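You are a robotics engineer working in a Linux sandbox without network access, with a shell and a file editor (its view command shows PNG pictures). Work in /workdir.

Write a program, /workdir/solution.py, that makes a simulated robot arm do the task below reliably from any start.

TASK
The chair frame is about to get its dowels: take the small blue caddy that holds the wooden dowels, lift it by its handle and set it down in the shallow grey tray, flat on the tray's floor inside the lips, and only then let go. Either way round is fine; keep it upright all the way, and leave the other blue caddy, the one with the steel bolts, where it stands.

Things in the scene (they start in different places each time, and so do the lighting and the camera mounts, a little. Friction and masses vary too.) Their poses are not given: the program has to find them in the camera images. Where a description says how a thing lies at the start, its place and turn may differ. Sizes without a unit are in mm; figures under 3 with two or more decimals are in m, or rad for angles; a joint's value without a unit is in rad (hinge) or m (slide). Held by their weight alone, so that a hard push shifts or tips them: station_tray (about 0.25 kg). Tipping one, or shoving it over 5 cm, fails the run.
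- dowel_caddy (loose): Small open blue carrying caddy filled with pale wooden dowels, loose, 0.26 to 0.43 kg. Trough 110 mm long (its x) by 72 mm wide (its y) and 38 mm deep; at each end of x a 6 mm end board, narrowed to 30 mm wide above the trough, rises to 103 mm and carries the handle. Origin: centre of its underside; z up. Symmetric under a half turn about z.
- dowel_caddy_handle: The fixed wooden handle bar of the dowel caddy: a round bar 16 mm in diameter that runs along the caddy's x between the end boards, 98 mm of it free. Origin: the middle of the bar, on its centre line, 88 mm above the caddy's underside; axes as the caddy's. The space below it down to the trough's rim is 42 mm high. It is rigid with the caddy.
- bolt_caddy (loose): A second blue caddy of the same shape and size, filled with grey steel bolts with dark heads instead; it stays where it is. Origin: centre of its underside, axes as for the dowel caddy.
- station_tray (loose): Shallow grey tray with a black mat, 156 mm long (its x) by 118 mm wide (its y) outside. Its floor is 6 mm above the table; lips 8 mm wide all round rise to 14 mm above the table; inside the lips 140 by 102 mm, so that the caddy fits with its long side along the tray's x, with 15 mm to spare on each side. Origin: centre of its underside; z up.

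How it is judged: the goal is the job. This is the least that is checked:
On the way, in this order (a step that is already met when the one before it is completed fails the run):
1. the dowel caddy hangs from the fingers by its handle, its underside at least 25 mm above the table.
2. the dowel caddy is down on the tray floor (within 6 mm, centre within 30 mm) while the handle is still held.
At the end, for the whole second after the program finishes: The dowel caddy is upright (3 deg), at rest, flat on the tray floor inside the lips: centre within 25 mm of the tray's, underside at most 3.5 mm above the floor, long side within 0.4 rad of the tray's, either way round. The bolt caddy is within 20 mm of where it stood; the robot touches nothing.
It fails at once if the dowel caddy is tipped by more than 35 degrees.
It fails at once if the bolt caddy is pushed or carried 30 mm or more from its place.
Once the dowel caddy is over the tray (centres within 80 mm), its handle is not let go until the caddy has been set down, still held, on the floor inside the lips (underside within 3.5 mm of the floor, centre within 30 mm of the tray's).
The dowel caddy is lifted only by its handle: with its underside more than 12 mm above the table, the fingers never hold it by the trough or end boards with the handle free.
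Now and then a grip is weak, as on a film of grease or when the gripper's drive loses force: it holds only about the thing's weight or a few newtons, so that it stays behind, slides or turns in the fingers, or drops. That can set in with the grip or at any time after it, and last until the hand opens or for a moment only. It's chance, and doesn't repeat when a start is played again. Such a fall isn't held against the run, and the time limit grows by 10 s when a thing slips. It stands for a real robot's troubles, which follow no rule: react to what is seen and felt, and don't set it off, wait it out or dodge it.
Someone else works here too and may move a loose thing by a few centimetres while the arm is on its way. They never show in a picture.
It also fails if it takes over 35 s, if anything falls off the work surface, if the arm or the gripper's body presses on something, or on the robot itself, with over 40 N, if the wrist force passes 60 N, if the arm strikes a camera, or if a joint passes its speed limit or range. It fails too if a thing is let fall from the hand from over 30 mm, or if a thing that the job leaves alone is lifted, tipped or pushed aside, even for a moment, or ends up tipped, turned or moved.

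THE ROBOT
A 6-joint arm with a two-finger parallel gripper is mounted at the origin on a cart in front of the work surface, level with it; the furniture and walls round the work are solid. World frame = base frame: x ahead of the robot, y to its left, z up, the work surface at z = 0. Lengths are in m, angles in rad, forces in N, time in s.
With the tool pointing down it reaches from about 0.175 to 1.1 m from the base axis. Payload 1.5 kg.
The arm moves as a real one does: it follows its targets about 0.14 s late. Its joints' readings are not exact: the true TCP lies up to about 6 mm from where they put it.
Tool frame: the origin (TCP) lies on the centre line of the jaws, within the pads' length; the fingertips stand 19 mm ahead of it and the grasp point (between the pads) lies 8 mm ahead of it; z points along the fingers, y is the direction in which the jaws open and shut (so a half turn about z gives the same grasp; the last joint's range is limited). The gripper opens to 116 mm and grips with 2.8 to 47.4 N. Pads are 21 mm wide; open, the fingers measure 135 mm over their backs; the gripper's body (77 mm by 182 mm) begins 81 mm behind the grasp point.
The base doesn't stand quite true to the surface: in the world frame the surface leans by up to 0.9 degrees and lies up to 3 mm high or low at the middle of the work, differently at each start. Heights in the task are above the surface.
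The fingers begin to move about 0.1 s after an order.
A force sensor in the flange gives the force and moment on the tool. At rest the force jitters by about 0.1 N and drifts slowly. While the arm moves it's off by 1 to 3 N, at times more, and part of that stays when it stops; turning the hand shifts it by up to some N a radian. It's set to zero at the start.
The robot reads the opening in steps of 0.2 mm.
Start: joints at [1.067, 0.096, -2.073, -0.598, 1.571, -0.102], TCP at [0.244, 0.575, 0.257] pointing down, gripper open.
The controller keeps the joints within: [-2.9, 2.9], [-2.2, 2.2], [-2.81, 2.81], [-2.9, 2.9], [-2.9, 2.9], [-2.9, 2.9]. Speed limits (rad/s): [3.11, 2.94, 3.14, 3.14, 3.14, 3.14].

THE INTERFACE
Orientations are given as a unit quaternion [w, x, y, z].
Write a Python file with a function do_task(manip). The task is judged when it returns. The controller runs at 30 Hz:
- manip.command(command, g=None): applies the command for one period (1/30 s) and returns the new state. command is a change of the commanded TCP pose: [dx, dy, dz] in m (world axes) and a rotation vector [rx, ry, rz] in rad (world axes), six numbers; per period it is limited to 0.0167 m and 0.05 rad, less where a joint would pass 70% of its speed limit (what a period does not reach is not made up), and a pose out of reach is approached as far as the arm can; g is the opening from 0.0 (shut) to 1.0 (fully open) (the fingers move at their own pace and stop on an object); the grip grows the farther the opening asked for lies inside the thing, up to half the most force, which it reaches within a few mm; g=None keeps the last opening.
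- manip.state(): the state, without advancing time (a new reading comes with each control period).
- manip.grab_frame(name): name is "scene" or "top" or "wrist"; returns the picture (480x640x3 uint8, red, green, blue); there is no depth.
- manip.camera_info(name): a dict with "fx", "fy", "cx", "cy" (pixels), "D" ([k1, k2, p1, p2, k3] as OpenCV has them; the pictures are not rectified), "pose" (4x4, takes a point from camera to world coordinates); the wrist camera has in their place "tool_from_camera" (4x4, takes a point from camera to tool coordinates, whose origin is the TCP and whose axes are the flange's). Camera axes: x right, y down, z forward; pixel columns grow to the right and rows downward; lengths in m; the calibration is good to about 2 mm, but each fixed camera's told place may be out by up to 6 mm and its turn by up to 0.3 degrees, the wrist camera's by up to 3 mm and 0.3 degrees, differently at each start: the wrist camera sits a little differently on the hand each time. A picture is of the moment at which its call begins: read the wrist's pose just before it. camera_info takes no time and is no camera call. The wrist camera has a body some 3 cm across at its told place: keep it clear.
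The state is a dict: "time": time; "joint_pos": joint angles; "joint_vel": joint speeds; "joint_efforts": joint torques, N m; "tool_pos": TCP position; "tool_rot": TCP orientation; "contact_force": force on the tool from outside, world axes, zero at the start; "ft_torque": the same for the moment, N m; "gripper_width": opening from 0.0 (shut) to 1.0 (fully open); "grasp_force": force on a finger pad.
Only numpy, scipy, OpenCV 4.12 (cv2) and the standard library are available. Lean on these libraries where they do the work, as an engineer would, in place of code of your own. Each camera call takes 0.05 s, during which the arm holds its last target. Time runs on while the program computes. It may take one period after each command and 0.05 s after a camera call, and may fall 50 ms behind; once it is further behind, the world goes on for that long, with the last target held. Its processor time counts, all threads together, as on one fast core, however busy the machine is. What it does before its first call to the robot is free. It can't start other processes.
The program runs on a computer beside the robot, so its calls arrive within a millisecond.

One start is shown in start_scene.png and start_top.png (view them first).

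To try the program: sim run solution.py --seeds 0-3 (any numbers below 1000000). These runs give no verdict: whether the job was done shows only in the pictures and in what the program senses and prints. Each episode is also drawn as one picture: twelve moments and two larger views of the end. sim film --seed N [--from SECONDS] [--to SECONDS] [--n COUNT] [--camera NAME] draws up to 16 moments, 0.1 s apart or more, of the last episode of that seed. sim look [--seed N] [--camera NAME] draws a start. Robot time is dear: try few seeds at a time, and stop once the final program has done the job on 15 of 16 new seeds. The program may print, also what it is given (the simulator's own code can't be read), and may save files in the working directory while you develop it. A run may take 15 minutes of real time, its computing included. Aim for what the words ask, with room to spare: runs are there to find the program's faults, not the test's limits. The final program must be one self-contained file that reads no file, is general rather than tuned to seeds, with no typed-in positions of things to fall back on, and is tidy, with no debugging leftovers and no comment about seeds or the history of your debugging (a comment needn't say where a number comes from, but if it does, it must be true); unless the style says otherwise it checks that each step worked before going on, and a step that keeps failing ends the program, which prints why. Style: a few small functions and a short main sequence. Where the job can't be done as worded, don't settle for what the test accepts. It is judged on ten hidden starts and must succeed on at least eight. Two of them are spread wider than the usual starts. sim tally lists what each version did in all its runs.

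```bash
cd /workdir; ls -la; sim --help; nproc; python3 -V
```

View /workdir/start_scene.png

View /workdir/start_top.png

```text
total 900
drwxr-xr-x  3 agent agent   4096 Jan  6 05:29 .
drwxr-xr-x 23 root  root    4096 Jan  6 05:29 ..
drwxr-xr-x  2 agent agent   4096 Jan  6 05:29 pics
-rw-r--r--  1 agent agent 434853 Jan  1  1970 start_scene.png
-rw-r--r--  1 agent agent 467471 Jan  1  1970 start_top.png
usage: sim [-h] {run,look,film,tally} ...

positional arguments:
  {run,look,film,tally}

options:
  -h, --help            show this help message and exit
4
Python 3.13.15
```

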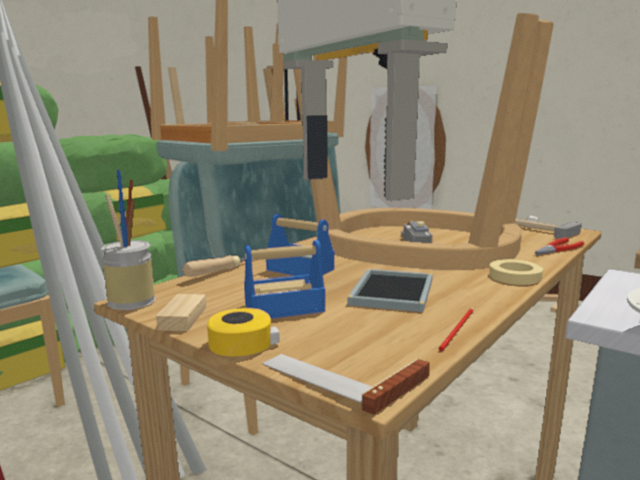

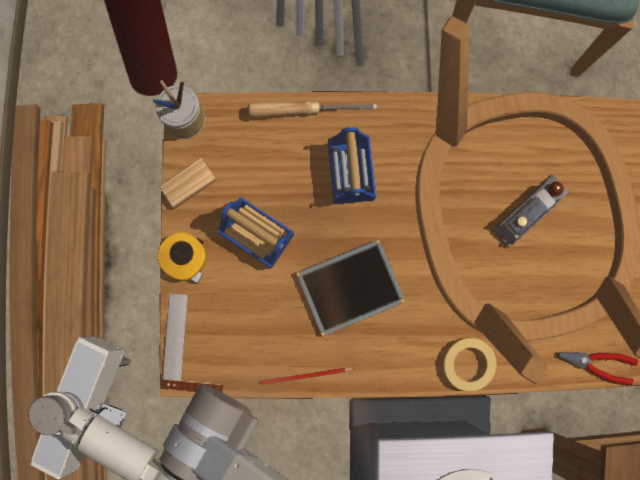

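```bash
cd /workdir; sim run --help; sim look --help; sim film --help; sim tally; ls pics
cat > probe.py <<'E'
import numpy as np, cv2, pickle,time
def do_task(m):
    s=m.state(); print(s)
    for n in ("scene","top","wrist"):
        print(n,m.camera_info(n))
        cv2.imwrite(f"/workdir/p_{n}.png",m.grab_frame(n)[...,::-1])
E
sim run probe.py --seeds 0
```

```text
usage: sim run [-h] [--seeds SEEDS] [--film] program

positional arguments:
  program

options:
  -h, --help     show this help message and exit
  --seeds SEEDS
  --film
usage: sim look [-h] [--seed SEED] [--camera CAMERA]

options:
  -h, --help       show this help message and exit
  --seed SEED
  --camera CAMERA
usage: sim film [-h] [--seed SEED] [--from START] [--to STOP] [--n N]
                [--camera CAMERA]

options:
  -h, --help       show this help message and exit
  --seed SEED
  --from START
  --to STOP
  --n N
  --camera CAMERA
no runs yet
seed 0: ran (1.45 s)
  peaks (forces smoothed over 0.04 s; joint_speed as a share of its limit): {'wrist_N': 0.02, 'joint_speed': 0.0}
  printed:
    {'time': 0.0, 'joint_pos': array([ 1.06649304,  0.09601852, -2.07381366, -0.59747384,  1.57080193,
           -0.10252117]), 'joint_vel': array([ 0.00069856, -0.0004561 , -0.00172838,  0.00039722, -0.00125148,
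           -0.00021982]), 'joint_efforts': array([-4.05027644e-02, -2.08615427e+01,  1.62124510e+01, -2.35594377e+00,
           -4.55989133e-03,  2.35778597e-03]), 'tool_pos': array([0.2442386 , 0.57482678, 0.25669122]), 'tool_rot': array([ 3.59546860e-04,  8.33983908e-01,  5.51788212e-01, -6.93329845e-04]), 'contact_force': array([0., 0., 0.]), 'ft_torque': array([-6.23532577e-05, -8.77330256e-04,  5.30706196e-04]), 'grasp_force': 0.0, 'gripper_width': 0.9992932253059819}
    scene {'fx': 523.3539030393182, 'fy': 523.3539030393182, 'cx': 326.2299321089711, 'cy': 244.0458855206294, 'D': array([-0.07754628,  0.        ,  0.        ,  0.        ,  0.        ]), 'pose': array([[-0.78914813, -0.12929167,  0.60044058, -0.01224511],
           [-0.6134456 ,  0.21444473, -0.76006444,  0.88901094],
           [-0.03049132, -0.96814107, -0.24854206,  0.28656785],
           [ 0.        ,  0.        ,  0.        ,  1.        ]])}
    top {'fx': 805.9224487440315, 'fy': 805.9224487440315, 'cx': 313.4613008349803, 'cy': 231.94619617327322, 'D': array([-0.34822026,  0.        ,  0.        ,  0.        ,  0.        ]), 'pose': array([[ 0.00264163, -0.99149399,  0.13012568,  0.35075141],
           [-0.99997651, -0.00179602,  0.00661529,  0.27746418],
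           [-0.00632531, -0.1301401 , -0.99147544,  1.38676433],
           [ 0.        ,  0.        ,  0.        ,  1.        ]])}
    wrist {'fx': 474.421243067599, 'fy': 474.421243067599, 'cx': 308.381050149302, 'cy': 230.09575737005295, 'D': array([-0.12052872,  0.        ,  0.        ,  0.        ,  0.        ]), 'tool_from_camera': array([[-8.20589097e-04, -9.64628046e-01, -2.63613468e-01,
             7.89409596e-02],
           [ 9.99999300e-01, -5.66789430e-04, -1.03882227e-03,
            -1.33876140e-02],
           [ 8.52663772e-04, -2.63614136e-01,  9.64627835e-01,
            -1.60459690e-01],
           [ 0.00000000e+00,  0.00000000e+00,  0.00000000e+00,
             1.00000000e+00]])}
1 run
```

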